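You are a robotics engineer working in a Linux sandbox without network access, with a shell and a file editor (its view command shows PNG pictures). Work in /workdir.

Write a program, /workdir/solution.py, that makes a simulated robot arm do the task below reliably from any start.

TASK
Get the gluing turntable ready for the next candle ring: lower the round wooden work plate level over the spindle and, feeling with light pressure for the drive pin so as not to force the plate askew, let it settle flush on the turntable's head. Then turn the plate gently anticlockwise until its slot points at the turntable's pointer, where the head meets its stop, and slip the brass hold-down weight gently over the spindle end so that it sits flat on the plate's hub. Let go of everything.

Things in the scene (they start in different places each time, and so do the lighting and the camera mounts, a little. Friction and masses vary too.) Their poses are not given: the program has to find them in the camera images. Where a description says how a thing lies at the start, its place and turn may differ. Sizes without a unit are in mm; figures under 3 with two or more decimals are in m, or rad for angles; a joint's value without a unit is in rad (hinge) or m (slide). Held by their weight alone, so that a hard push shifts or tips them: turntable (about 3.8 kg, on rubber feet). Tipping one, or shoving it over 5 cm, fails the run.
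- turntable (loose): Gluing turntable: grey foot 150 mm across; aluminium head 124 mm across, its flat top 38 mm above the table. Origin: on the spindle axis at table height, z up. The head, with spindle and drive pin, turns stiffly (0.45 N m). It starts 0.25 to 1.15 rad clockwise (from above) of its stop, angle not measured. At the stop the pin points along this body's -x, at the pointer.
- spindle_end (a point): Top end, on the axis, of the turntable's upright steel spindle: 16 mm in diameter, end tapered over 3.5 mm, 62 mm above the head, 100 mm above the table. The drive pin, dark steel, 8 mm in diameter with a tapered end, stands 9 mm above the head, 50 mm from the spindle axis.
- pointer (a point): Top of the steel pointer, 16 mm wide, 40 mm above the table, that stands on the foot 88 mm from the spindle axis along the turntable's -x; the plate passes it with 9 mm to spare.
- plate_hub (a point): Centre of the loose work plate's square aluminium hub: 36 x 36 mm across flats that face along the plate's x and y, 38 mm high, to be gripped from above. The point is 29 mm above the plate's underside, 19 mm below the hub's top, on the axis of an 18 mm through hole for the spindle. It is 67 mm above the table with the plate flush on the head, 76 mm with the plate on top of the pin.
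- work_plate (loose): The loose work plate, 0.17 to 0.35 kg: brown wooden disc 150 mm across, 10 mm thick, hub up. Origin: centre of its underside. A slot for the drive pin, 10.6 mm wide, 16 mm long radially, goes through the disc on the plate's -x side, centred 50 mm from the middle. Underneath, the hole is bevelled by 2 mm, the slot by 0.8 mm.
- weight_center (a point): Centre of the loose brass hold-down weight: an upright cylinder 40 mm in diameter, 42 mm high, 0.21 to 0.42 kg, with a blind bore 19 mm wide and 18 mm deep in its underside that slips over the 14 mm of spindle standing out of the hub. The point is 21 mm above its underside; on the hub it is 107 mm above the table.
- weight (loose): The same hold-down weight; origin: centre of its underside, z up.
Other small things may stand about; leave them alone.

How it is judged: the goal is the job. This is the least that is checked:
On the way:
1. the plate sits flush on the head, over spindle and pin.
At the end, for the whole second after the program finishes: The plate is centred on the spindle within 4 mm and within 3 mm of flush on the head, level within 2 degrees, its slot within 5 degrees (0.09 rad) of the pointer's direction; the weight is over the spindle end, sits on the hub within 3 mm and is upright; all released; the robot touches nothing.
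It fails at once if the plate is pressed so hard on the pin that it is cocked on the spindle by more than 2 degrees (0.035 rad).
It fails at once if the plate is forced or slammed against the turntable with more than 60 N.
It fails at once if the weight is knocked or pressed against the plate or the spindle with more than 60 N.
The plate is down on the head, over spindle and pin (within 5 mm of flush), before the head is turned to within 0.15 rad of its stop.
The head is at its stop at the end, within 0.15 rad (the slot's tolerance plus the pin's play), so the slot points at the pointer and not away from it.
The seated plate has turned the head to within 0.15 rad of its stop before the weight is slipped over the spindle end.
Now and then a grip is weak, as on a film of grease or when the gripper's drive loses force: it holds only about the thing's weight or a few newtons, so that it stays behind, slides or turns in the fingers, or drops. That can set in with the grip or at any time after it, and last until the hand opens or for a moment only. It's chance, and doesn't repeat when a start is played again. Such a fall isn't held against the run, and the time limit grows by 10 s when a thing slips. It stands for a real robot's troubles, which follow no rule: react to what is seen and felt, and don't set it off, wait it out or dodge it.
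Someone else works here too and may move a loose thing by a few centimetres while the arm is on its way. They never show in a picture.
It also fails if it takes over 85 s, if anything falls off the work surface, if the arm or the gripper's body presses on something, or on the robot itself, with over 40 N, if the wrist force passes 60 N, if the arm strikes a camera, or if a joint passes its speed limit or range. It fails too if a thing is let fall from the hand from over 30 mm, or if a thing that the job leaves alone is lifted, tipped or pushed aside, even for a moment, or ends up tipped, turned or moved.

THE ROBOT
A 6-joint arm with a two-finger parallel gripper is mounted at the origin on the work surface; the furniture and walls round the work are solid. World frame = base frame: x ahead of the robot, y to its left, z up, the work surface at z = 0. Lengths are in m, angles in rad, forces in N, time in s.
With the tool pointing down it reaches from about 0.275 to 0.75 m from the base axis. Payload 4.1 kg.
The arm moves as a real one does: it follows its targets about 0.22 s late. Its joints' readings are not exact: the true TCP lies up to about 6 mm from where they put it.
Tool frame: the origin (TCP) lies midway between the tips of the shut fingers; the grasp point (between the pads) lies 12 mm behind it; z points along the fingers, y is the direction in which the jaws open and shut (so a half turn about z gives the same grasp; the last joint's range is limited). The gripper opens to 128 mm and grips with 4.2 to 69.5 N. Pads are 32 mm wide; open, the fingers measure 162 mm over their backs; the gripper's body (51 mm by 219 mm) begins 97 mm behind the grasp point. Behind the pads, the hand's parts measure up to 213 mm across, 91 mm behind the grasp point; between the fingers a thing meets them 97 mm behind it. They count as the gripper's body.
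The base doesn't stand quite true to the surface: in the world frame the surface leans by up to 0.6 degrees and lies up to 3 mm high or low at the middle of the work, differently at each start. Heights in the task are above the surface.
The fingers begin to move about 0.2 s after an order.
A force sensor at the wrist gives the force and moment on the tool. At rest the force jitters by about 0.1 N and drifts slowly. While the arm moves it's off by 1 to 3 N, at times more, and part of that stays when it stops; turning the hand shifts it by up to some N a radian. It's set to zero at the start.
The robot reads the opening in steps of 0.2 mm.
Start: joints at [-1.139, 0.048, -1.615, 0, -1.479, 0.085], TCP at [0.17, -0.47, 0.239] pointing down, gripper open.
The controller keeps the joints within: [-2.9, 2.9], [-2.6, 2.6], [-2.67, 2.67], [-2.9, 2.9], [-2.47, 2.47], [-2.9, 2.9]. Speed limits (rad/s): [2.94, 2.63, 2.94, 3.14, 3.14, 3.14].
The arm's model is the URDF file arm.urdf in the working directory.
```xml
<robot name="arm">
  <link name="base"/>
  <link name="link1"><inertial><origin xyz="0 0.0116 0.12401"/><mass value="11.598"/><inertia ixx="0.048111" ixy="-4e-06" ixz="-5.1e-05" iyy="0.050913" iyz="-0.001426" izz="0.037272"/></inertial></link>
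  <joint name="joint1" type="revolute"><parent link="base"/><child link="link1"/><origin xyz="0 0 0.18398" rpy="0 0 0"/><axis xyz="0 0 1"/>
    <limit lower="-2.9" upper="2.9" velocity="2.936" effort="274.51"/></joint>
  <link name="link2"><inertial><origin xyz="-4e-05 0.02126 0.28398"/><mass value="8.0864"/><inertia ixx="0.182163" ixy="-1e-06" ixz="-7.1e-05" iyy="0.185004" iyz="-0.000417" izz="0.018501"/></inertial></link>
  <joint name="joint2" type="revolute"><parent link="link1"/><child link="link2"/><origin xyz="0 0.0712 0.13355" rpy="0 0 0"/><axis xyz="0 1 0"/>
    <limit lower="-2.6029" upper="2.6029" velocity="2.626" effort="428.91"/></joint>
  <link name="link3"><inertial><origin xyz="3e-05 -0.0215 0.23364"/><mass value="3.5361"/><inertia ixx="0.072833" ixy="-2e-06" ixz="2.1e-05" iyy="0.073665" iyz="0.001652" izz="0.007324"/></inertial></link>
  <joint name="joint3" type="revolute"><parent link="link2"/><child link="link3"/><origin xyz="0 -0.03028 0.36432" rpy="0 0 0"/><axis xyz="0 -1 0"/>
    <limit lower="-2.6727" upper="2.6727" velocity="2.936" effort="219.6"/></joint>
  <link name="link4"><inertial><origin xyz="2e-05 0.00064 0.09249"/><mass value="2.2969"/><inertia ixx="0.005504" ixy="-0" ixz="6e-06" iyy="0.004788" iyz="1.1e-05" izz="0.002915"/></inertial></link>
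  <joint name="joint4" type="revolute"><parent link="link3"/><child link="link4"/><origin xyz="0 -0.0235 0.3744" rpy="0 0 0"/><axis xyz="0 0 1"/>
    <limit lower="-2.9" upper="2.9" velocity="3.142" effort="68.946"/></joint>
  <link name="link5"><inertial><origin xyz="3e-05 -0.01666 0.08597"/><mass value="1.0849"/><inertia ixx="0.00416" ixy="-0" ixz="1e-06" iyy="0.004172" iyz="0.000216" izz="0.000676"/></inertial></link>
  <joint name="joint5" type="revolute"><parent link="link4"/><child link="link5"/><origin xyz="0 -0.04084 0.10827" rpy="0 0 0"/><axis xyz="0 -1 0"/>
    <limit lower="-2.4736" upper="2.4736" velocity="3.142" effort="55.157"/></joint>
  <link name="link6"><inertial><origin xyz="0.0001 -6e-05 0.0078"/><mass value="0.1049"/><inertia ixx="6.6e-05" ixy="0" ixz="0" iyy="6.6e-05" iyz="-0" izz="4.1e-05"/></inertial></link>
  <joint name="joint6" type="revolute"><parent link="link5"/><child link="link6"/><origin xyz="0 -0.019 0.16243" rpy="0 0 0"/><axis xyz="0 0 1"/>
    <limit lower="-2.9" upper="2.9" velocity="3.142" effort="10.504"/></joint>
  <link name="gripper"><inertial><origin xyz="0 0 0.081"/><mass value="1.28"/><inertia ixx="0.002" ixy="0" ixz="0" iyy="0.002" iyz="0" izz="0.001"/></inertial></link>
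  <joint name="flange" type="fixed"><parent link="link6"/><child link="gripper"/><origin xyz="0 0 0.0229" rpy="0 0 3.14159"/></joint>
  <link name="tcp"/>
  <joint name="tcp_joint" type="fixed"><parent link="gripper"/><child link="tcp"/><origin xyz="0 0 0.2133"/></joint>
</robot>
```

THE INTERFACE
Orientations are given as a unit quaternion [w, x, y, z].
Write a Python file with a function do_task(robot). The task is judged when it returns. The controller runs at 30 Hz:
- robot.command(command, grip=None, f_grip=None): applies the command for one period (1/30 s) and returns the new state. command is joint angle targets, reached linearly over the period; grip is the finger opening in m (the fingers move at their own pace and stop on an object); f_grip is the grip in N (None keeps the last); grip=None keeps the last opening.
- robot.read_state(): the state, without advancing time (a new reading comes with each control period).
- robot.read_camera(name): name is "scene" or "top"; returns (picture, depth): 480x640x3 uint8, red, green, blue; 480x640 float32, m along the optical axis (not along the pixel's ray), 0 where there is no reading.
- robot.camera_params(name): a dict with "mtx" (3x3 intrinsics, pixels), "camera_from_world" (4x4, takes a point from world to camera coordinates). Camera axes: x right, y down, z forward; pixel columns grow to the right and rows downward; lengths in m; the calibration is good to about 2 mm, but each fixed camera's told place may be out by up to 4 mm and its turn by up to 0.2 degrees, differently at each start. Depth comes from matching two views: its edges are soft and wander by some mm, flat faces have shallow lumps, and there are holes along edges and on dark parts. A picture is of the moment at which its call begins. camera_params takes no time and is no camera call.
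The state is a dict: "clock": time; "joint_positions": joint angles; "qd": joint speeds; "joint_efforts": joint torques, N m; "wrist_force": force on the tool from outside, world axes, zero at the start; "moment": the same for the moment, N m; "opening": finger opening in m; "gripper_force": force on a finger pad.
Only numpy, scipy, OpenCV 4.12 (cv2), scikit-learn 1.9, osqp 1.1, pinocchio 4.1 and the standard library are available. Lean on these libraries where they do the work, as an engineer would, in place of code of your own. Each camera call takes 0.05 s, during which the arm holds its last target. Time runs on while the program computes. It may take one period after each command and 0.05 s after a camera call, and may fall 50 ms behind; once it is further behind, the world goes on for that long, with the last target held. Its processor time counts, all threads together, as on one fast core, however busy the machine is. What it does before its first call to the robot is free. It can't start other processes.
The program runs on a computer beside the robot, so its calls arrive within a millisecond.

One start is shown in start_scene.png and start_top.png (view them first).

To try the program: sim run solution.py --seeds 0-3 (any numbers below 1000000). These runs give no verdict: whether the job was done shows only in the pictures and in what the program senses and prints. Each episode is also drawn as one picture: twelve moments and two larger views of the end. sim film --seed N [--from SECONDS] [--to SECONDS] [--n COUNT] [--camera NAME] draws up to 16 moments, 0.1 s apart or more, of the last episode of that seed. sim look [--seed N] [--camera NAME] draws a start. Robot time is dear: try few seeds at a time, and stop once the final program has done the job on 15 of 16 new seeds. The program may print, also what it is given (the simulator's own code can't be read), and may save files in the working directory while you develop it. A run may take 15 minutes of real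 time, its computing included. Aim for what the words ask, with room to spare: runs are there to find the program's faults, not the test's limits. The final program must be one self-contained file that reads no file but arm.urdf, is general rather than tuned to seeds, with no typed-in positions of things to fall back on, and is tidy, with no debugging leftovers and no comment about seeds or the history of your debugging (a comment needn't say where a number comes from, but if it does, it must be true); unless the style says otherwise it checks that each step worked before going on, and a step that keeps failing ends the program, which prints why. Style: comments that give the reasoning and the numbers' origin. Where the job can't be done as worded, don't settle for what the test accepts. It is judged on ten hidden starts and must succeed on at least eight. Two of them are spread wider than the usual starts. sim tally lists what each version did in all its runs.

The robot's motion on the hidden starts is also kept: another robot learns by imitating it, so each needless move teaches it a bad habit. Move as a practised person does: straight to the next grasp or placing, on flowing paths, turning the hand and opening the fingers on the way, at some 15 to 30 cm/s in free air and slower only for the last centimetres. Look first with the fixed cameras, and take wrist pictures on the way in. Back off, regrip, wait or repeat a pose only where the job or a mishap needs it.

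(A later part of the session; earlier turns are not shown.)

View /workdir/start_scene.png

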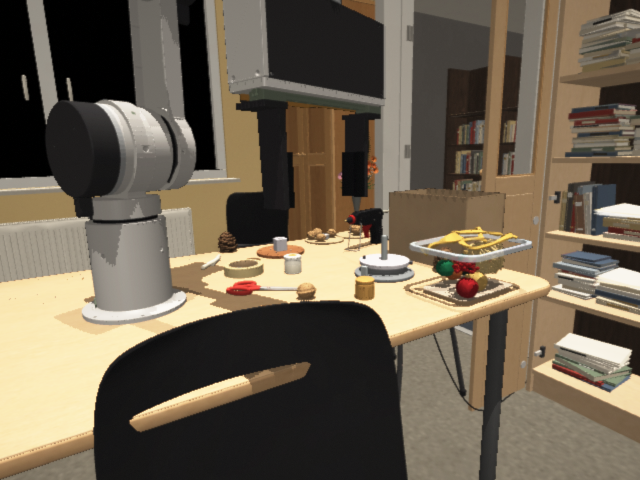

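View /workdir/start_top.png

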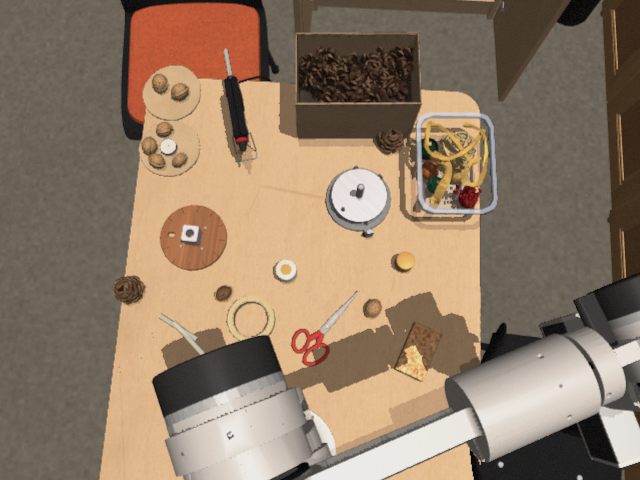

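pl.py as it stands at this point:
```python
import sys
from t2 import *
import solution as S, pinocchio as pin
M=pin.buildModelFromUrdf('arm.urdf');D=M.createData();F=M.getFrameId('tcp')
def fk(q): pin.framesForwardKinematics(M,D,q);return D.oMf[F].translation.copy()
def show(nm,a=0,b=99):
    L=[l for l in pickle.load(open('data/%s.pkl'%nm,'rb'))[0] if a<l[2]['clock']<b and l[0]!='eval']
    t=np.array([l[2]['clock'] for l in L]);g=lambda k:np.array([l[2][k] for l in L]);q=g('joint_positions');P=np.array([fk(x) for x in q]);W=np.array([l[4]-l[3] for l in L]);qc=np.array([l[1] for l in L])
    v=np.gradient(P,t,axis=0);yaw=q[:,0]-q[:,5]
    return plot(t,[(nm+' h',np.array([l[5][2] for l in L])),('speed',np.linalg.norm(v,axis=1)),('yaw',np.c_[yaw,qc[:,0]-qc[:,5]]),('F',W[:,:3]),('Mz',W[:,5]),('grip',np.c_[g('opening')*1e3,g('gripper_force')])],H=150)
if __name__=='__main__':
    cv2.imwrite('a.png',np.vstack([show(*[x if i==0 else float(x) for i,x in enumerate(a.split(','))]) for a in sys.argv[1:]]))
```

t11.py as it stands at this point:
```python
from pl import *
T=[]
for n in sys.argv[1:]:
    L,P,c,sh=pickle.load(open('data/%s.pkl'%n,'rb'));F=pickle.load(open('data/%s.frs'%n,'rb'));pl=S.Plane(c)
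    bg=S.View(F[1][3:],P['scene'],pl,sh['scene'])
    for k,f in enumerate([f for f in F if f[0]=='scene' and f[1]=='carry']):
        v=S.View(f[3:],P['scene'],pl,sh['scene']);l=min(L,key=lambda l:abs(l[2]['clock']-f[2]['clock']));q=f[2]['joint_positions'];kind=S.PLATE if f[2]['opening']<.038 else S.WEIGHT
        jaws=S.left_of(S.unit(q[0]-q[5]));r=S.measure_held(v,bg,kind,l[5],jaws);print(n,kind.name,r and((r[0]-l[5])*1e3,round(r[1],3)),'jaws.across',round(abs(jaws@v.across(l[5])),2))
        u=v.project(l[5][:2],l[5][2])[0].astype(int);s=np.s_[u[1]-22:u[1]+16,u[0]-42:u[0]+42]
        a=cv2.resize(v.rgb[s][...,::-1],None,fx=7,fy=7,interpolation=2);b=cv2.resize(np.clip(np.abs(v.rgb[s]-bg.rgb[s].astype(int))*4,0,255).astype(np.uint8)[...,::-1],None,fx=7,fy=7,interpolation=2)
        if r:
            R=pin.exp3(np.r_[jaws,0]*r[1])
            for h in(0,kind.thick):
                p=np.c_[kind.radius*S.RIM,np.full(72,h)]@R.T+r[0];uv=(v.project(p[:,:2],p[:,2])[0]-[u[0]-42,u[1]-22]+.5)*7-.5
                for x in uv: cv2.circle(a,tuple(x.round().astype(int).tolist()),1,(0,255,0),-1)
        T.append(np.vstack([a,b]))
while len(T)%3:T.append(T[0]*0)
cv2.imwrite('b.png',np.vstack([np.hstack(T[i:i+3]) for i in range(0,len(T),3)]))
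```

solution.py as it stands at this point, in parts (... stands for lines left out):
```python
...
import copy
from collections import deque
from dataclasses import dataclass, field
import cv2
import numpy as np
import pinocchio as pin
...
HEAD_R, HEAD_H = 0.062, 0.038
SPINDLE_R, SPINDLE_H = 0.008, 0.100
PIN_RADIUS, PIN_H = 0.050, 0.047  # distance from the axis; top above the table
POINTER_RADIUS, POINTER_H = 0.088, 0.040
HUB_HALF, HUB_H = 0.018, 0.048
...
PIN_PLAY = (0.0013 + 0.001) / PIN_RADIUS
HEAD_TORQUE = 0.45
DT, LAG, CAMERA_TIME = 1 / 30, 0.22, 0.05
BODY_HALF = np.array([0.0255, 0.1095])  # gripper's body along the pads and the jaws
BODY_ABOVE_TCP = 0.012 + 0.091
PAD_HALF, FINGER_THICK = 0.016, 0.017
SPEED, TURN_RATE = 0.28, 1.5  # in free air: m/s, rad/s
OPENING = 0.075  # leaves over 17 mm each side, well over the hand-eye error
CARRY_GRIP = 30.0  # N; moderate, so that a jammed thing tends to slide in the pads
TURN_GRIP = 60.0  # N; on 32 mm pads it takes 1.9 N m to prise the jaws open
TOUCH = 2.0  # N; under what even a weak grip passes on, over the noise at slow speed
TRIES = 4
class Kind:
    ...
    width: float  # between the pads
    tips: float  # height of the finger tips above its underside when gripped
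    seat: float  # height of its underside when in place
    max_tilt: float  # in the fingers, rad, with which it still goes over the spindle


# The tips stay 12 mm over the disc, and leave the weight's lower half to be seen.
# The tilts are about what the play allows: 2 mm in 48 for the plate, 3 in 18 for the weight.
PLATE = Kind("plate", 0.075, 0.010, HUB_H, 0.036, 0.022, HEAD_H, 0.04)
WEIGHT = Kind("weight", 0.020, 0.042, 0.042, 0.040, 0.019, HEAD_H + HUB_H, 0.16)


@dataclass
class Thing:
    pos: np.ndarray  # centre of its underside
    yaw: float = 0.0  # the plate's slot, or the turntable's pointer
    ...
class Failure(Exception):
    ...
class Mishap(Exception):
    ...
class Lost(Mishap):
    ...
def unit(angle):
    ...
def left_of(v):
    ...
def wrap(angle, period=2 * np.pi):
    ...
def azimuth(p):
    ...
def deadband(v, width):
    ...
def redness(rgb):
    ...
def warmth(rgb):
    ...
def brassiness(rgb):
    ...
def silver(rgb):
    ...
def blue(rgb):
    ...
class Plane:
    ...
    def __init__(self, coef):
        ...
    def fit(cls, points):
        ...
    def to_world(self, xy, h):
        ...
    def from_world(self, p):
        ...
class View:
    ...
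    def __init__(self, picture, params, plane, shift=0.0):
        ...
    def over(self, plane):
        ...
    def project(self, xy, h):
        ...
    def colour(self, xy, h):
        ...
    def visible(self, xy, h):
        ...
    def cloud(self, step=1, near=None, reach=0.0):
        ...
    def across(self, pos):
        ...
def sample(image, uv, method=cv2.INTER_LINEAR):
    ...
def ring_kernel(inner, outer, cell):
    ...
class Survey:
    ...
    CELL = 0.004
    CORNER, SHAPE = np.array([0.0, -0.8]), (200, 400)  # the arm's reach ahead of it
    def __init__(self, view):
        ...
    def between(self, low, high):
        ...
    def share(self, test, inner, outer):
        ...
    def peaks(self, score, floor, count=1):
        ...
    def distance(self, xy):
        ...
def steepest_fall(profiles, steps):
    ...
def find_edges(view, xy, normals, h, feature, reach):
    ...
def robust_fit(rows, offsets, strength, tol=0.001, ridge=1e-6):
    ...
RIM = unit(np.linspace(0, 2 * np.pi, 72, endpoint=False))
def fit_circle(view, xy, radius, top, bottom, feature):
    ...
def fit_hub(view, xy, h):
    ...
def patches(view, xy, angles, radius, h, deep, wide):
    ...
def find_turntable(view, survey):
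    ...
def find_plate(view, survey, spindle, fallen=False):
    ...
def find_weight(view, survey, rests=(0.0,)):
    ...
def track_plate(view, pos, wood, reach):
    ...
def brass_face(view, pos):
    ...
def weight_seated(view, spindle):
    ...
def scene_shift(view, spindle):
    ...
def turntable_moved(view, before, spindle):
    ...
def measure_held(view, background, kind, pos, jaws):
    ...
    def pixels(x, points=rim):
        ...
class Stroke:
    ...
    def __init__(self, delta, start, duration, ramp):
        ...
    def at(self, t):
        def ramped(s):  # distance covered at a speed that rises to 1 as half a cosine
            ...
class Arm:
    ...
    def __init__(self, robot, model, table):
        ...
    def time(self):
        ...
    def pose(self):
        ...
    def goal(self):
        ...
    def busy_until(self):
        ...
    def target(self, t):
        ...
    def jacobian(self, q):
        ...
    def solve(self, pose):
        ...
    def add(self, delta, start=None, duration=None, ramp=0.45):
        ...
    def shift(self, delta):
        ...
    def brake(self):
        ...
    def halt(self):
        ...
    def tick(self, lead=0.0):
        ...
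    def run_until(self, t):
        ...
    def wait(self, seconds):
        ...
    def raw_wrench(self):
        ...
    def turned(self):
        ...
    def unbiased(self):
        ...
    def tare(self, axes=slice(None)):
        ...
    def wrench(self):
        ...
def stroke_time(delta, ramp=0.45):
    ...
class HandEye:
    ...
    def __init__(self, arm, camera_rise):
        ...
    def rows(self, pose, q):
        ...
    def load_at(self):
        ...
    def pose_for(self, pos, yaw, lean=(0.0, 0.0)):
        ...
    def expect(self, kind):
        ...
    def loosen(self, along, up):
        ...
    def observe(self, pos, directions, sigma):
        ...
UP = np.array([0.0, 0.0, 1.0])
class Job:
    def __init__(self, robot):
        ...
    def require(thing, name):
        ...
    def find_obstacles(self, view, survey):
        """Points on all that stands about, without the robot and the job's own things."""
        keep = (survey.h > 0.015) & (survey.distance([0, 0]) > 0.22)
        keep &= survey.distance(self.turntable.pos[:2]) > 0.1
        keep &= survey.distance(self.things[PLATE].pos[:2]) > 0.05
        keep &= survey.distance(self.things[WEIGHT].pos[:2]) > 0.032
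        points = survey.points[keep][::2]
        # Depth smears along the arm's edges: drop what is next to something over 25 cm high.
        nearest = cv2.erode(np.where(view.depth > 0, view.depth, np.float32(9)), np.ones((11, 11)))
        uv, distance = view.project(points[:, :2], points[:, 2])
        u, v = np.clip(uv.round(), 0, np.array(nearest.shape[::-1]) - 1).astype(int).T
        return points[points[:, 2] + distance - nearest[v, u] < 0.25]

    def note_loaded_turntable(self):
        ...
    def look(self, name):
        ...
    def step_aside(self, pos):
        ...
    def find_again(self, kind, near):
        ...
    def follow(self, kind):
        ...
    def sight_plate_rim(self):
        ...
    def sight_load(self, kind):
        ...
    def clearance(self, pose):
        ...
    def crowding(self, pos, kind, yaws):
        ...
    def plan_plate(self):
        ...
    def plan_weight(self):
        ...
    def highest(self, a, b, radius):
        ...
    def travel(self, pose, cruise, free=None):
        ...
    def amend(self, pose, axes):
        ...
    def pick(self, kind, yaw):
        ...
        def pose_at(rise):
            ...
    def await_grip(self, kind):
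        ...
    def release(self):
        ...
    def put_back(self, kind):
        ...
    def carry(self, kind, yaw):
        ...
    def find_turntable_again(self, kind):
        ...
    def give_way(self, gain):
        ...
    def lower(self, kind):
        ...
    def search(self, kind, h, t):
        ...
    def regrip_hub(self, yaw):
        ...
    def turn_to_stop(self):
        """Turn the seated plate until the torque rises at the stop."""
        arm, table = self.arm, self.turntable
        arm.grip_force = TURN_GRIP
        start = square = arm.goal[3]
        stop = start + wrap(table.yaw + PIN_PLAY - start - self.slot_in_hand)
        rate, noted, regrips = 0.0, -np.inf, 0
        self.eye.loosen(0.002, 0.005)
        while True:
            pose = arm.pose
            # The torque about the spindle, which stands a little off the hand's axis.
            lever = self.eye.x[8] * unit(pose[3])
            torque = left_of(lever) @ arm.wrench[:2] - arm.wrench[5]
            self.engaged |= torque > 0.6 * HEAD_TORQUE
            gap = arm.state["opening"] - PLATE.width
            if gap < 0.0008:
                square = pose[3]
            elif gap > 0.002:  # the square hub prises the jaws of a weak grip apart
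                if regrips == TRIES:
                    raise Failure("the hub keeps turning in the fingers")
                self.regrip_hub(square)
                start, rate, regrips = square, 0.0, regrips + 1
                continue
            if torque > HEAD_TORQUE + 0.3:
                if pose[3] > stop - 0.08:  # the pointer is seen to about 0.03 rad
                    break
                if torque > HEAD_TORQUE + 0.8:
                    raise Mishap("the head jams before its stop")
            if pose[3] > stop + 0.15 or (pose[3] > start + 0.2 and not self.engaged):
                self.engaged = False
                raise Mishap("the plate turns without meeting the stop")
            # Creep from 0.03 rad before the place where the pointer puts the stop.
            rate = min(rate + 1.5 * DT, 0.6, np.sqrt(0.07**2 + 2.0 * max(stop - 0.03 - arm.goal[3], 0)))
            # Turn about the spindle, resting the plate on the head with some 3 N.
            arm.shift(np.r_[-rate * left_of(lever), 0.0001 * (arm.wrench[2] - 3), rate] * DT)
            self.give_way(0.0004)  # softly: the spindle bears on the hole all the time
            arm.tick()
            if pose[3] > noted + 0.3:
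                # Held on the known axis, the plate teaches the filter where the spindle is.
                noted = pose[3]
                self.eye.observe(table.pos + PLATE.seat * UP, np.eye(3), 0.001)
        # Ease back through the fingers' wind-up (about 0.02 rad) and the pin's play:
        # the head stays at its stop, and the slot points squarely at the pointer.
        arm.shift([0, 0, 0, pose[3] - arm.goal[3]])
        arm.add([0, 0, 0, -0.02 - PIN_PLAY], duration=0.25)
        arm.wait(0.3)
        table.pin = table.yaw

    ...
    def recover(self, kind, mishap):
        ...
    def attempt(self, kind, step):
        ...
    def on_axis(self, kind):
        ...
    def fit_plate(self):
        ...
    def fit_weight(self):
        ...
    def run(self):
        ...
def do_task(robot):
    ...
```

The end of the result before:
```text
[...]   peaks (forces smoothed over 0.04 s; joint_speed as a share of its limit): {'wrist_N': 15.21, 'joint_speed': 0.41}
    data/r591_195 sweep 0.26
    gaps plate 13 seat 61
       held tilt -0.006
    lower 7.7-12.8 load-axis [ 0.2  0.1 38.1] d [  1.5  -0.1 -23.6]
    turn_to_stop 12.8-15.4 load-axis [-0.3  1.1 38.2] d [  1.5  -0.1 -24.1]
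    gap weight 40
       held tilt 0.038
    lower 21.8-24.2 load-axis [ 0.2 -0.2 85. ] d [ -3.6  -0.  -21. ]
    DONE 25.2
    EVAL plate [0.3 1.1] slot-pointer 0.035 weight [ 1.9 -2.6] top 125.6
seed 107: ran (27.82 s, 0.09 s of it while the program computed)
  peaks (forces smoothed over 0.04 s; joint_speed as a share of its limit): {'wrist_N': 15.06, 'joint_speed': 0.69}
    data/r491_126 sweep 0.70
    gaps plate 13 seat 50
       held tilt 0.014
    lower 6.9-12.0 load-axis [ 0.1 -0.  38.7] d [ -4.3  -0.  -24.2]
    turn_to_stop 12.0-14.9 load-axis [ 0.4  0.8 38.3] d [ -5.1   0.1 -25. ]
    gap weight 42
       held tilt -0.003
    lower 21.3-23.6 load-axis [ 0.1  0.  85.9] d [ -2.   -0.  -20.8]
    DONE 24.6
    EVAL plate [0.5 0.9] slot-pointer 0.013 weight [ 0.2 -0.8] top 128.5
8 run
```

```bash
cd /workdir; sed -i 's/keep &= survey.distance(self.things\[PLATE\].pos\[:2\]) > 0.05/keep \&= survey.distance(self.things[PLATE].pos[:2]) > PLATE.radius + 0.003/' solution.py; grep -n "PLATE.radius + 0.003" solution.py; python pl.py r531_224 r537_295; python t11.py r531_224 r537_295 r555_318
```

View /workdir/a.png

View /workdir/b.png

```text
814:        keep &= survey.distance(self.things[PLATE].pos[:2]) > PLATE.radius + 0.003
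r531_224 plate (array([ 1.67, -1.17, -1.62]), np.float64(-0.005)) jaws.across 1.0
r531_224 weight (array([ 1.96, -1.39, -1.18]), np.float64(0.049)) jaws.across 0.0
r537_295 plate (array([-1.2 ,  0.83, -0.34]), np.float64(-0.001)) jaws.across 0.19
r537_295 weight (array([-4.27,  2.97,  0.93]), np.float64(0.025)) jaws.across 0.0
r555_318 plate (array([ 1.07, -0.71, -1.68]), np.float64(-0.005)) jaws.across 0.99
r555_318 weight (array([-1.36,  0.91,  0.58]), np.float64(-0.108)) jaws.across 0.0
```

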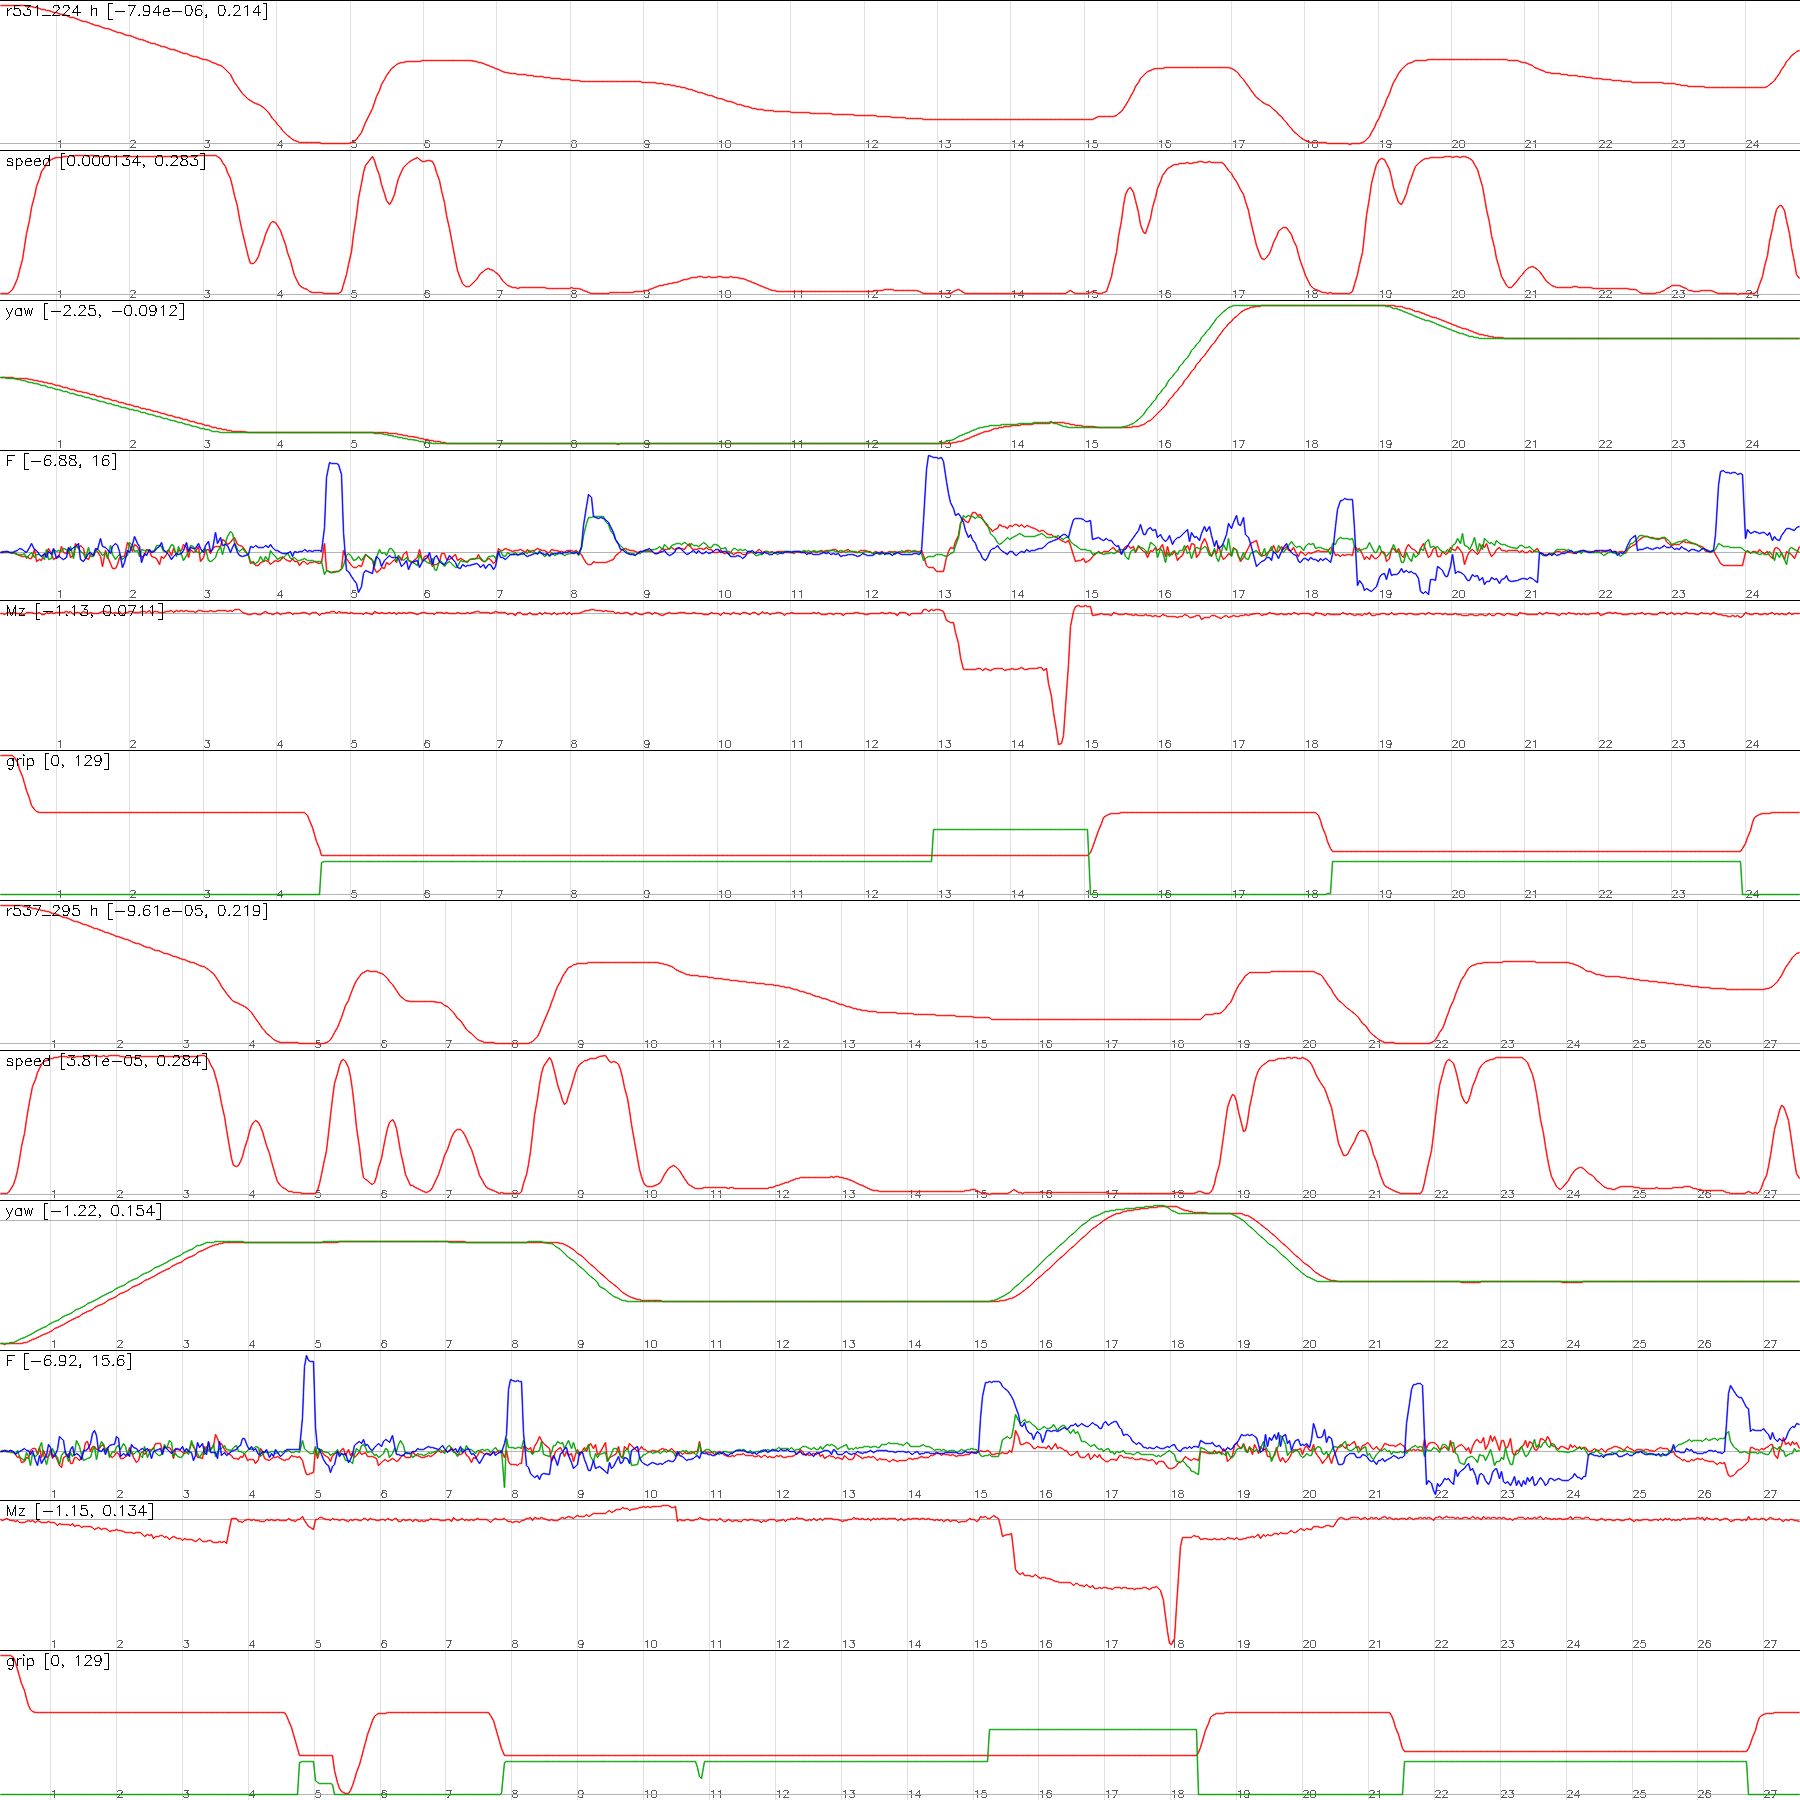

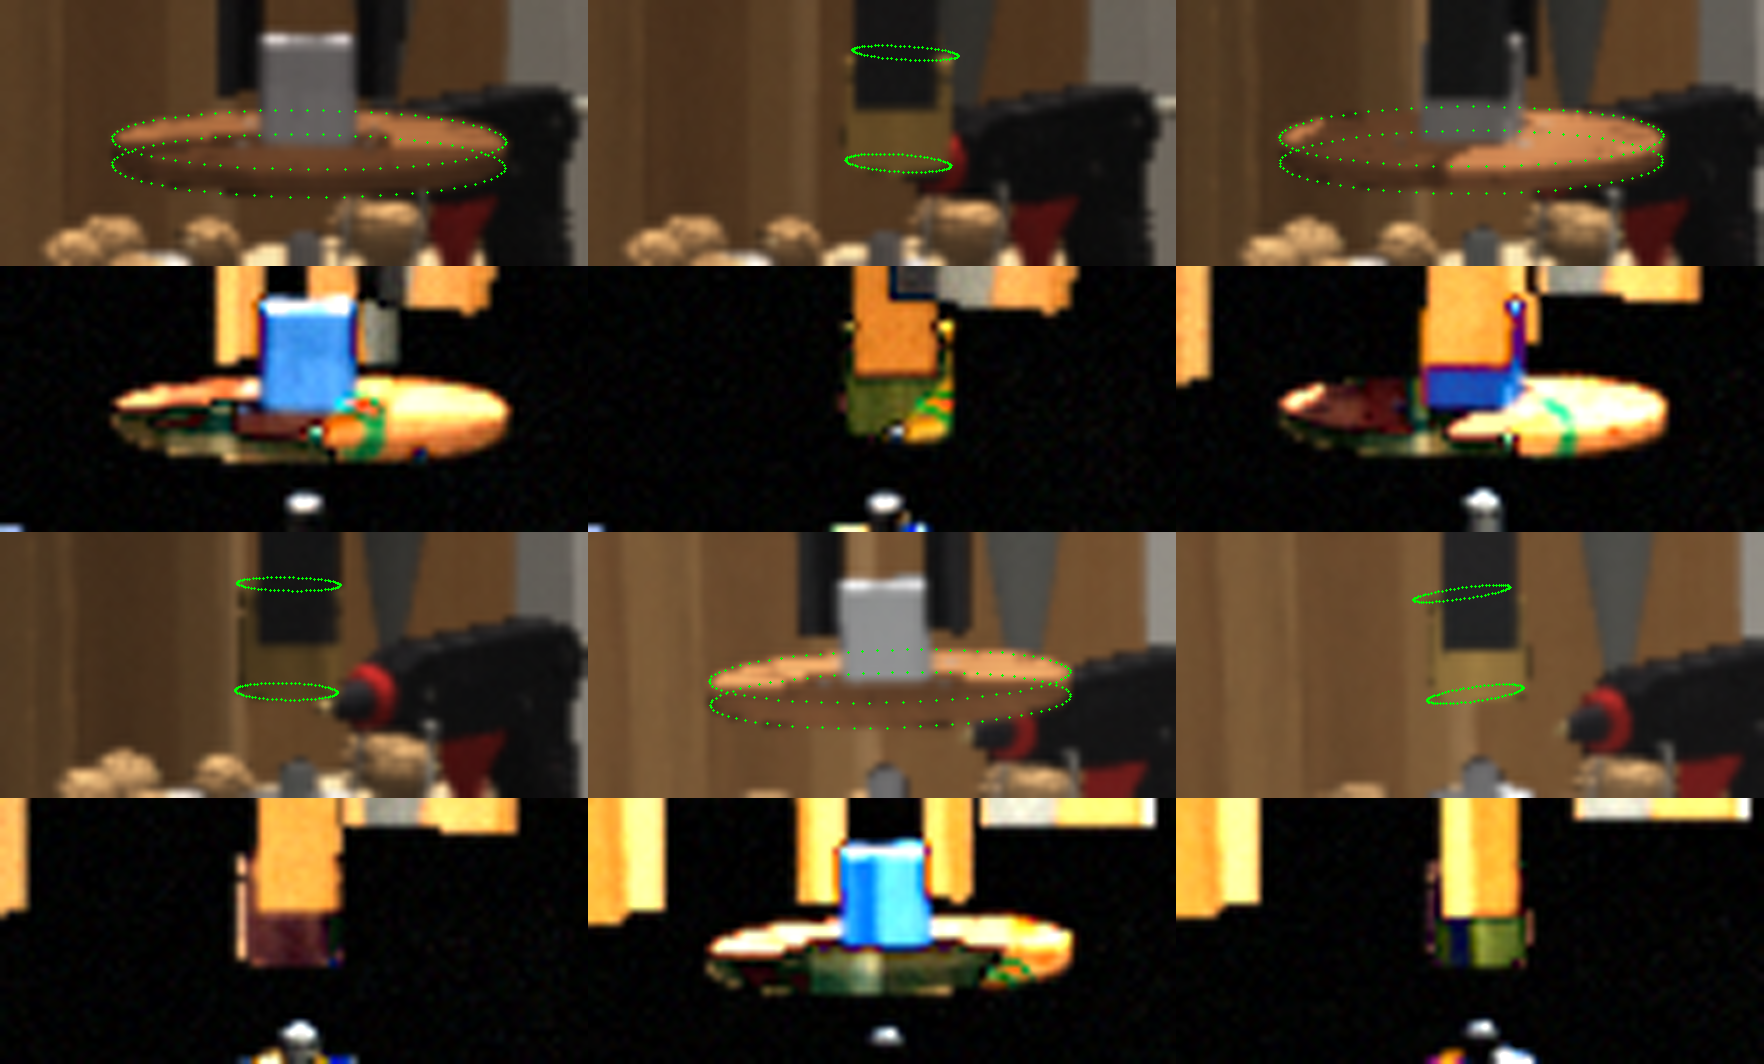

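```bash
cd /workdir; cat > e8.py <<'E'
exec(open('ed.py').read())
rep("        rate, noted, regrips = 0.0, -np.inf, 0\n","        rate, drag, noted, regrips = 0.0, HEAD_TORQUE, -np.inf, 0\n")
rep('''            if torque > HEAD_TORQUE + 0.3:
''','''            # The reading drifts as the hand turns, so the stop is a rise over the recent drag.
            drag += (np.clip(torque, HEAD_TORQUE - 0.1, HEAD_TORQUE + 0.3) - drag) * DT / 0.7
            if torque > drag + 0.3:
''')
rep("if torque > HEAD_TORQUE + 0.8:","if torque > drag + 0.8:")
rep("HEAD_H + HUB_H, 0.16)","HEAD_H + HUB_H, 0.2)")
rep("3 in 18 for the weight","3 in 14 for the weight")
open('solution.py','w').write(s)
E
python e8.py; wc -l solution.py; grep -E '^\s*(def|class) ' solution.py | sort | uniq -d; sim run solution.py --seeds 200-207
```

```text
1336 solution.py
seed 200: ran (26.42 s, 0.1 s of it while the program computed)
  peaks (forces smoothed over 0.04 s; joint_speed as a share of its limit): {'wrist_N': 16.19, 'joint_speed': 0.52}
  printed:
    Done: the plate is flush and at its stop, and the weight is on the hub.
seed 201: ran (28.6 s, 0.08 s of it while the program computed)
  peaks (forces smoothed over 0.04 s; joint_speed as a share of its limit): {'wrist_N': 13.85, 'joint_speed': 0.62}
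  printed:
    12.4 s: the hub has shifted in the fingers; gripping again
    19.2 s: the weight slipped out of the fingers; trying again
    Done: the plate is flush and at its stop, and the weight is on the hub.
seed 202: ran (25.45 s, 0.1 s of it while the program computed)
  peaks (forces smoothed over 0.04 s; joint_speed as a share of its limit): {'wrist_N': 13.98, 'joint_speed': 0.25}
  printed:
    Done: the plate is flush and at its stop, and the weight is on the hub.
seed 203: ran (28.44 s, 0.07 s of it while the program computed)
  peaks (forces smoothed over 0.04 s; joint_speed as a share of its limit): {'wrist_N': 11.54, 'joint_speed': 0.42}; upsets: ['work_plate was moved 23 mm at 3.1 s']
  printed:
    Done: the plate is flush and at its stop, and the weight is on the hub.
seed 204: ran (30.72 s, 0.07 s of it while the program computed)
  peaks (forces smoothed over 0.04 s; joint_speed as a share of its limit): {'wrist_N': 15.2, 'joint_speed': 0.45}
  printed:
    20.6 s: the weight slipped out of the fingers; trying again
    Done: the plate is flush and at its stop, and the weight is on the hub.
seed 205: ran (25.62 s, 0.08 s of it while the program computed)
  peaks (forces smoothed over 0.04 s; joint_speed as a share of its limit): {'wrist_N': 13.87, 'joint_speed': 0.62}; upsets: ['work_plate was moved 21 mm at 2.7 s']
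  printed:
    Done: the plate is flush and at its stop, and the weight is on the hub.
seed 206: ran (26.01 s, 0.07 s of it while the program computed)
  peaks (forces smoothed over 0.04 s; joint_speed as a share of its limit): {'wrist_N': 12.37, 'joint_speed': 0.47}; upsets: ['work_plate was moved 22 mm at 2.8 s']
  printed:
    13.2 s: the hub has shifted in the fingers; gripping again
    Done: the plate is flush and at its stop, and the weight is on the hub.
seed 207: ran (27.01 s, 0.11 s of it while the program computed)
  peaks (forces smoothed over 0.04 s; joint_speed as a share of its limit): {'wrist_N': 10.97, 'joint_speed': 0.62}; upsets: ['work_plate was moved 16 mm at 2.6 s']
  printed:
    Done: the plate is flush and at its stop, and the weight is on the hub.
seed 200 drawn, picture: /workdir/pics/film_67_200.png
seed 201 drawn, picture: /workdir/pics/film_67_201.png
seed 202 drawn, picture: /workdir/pics/film_67_202.png
seed 203 drawn, picture: /workdir/pics/film_67_203.png
seed 204 drawn, picture: /workdir/pics/film_67_204.png
seed 205 drawn, picture: /workdir/pics/film_67_205.png
seed 206 drawn, picture: /workdir/pics/film_67_206.png
seed 207 drawn, picture: /workdir/pics/film_67_207.png
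8 run
```

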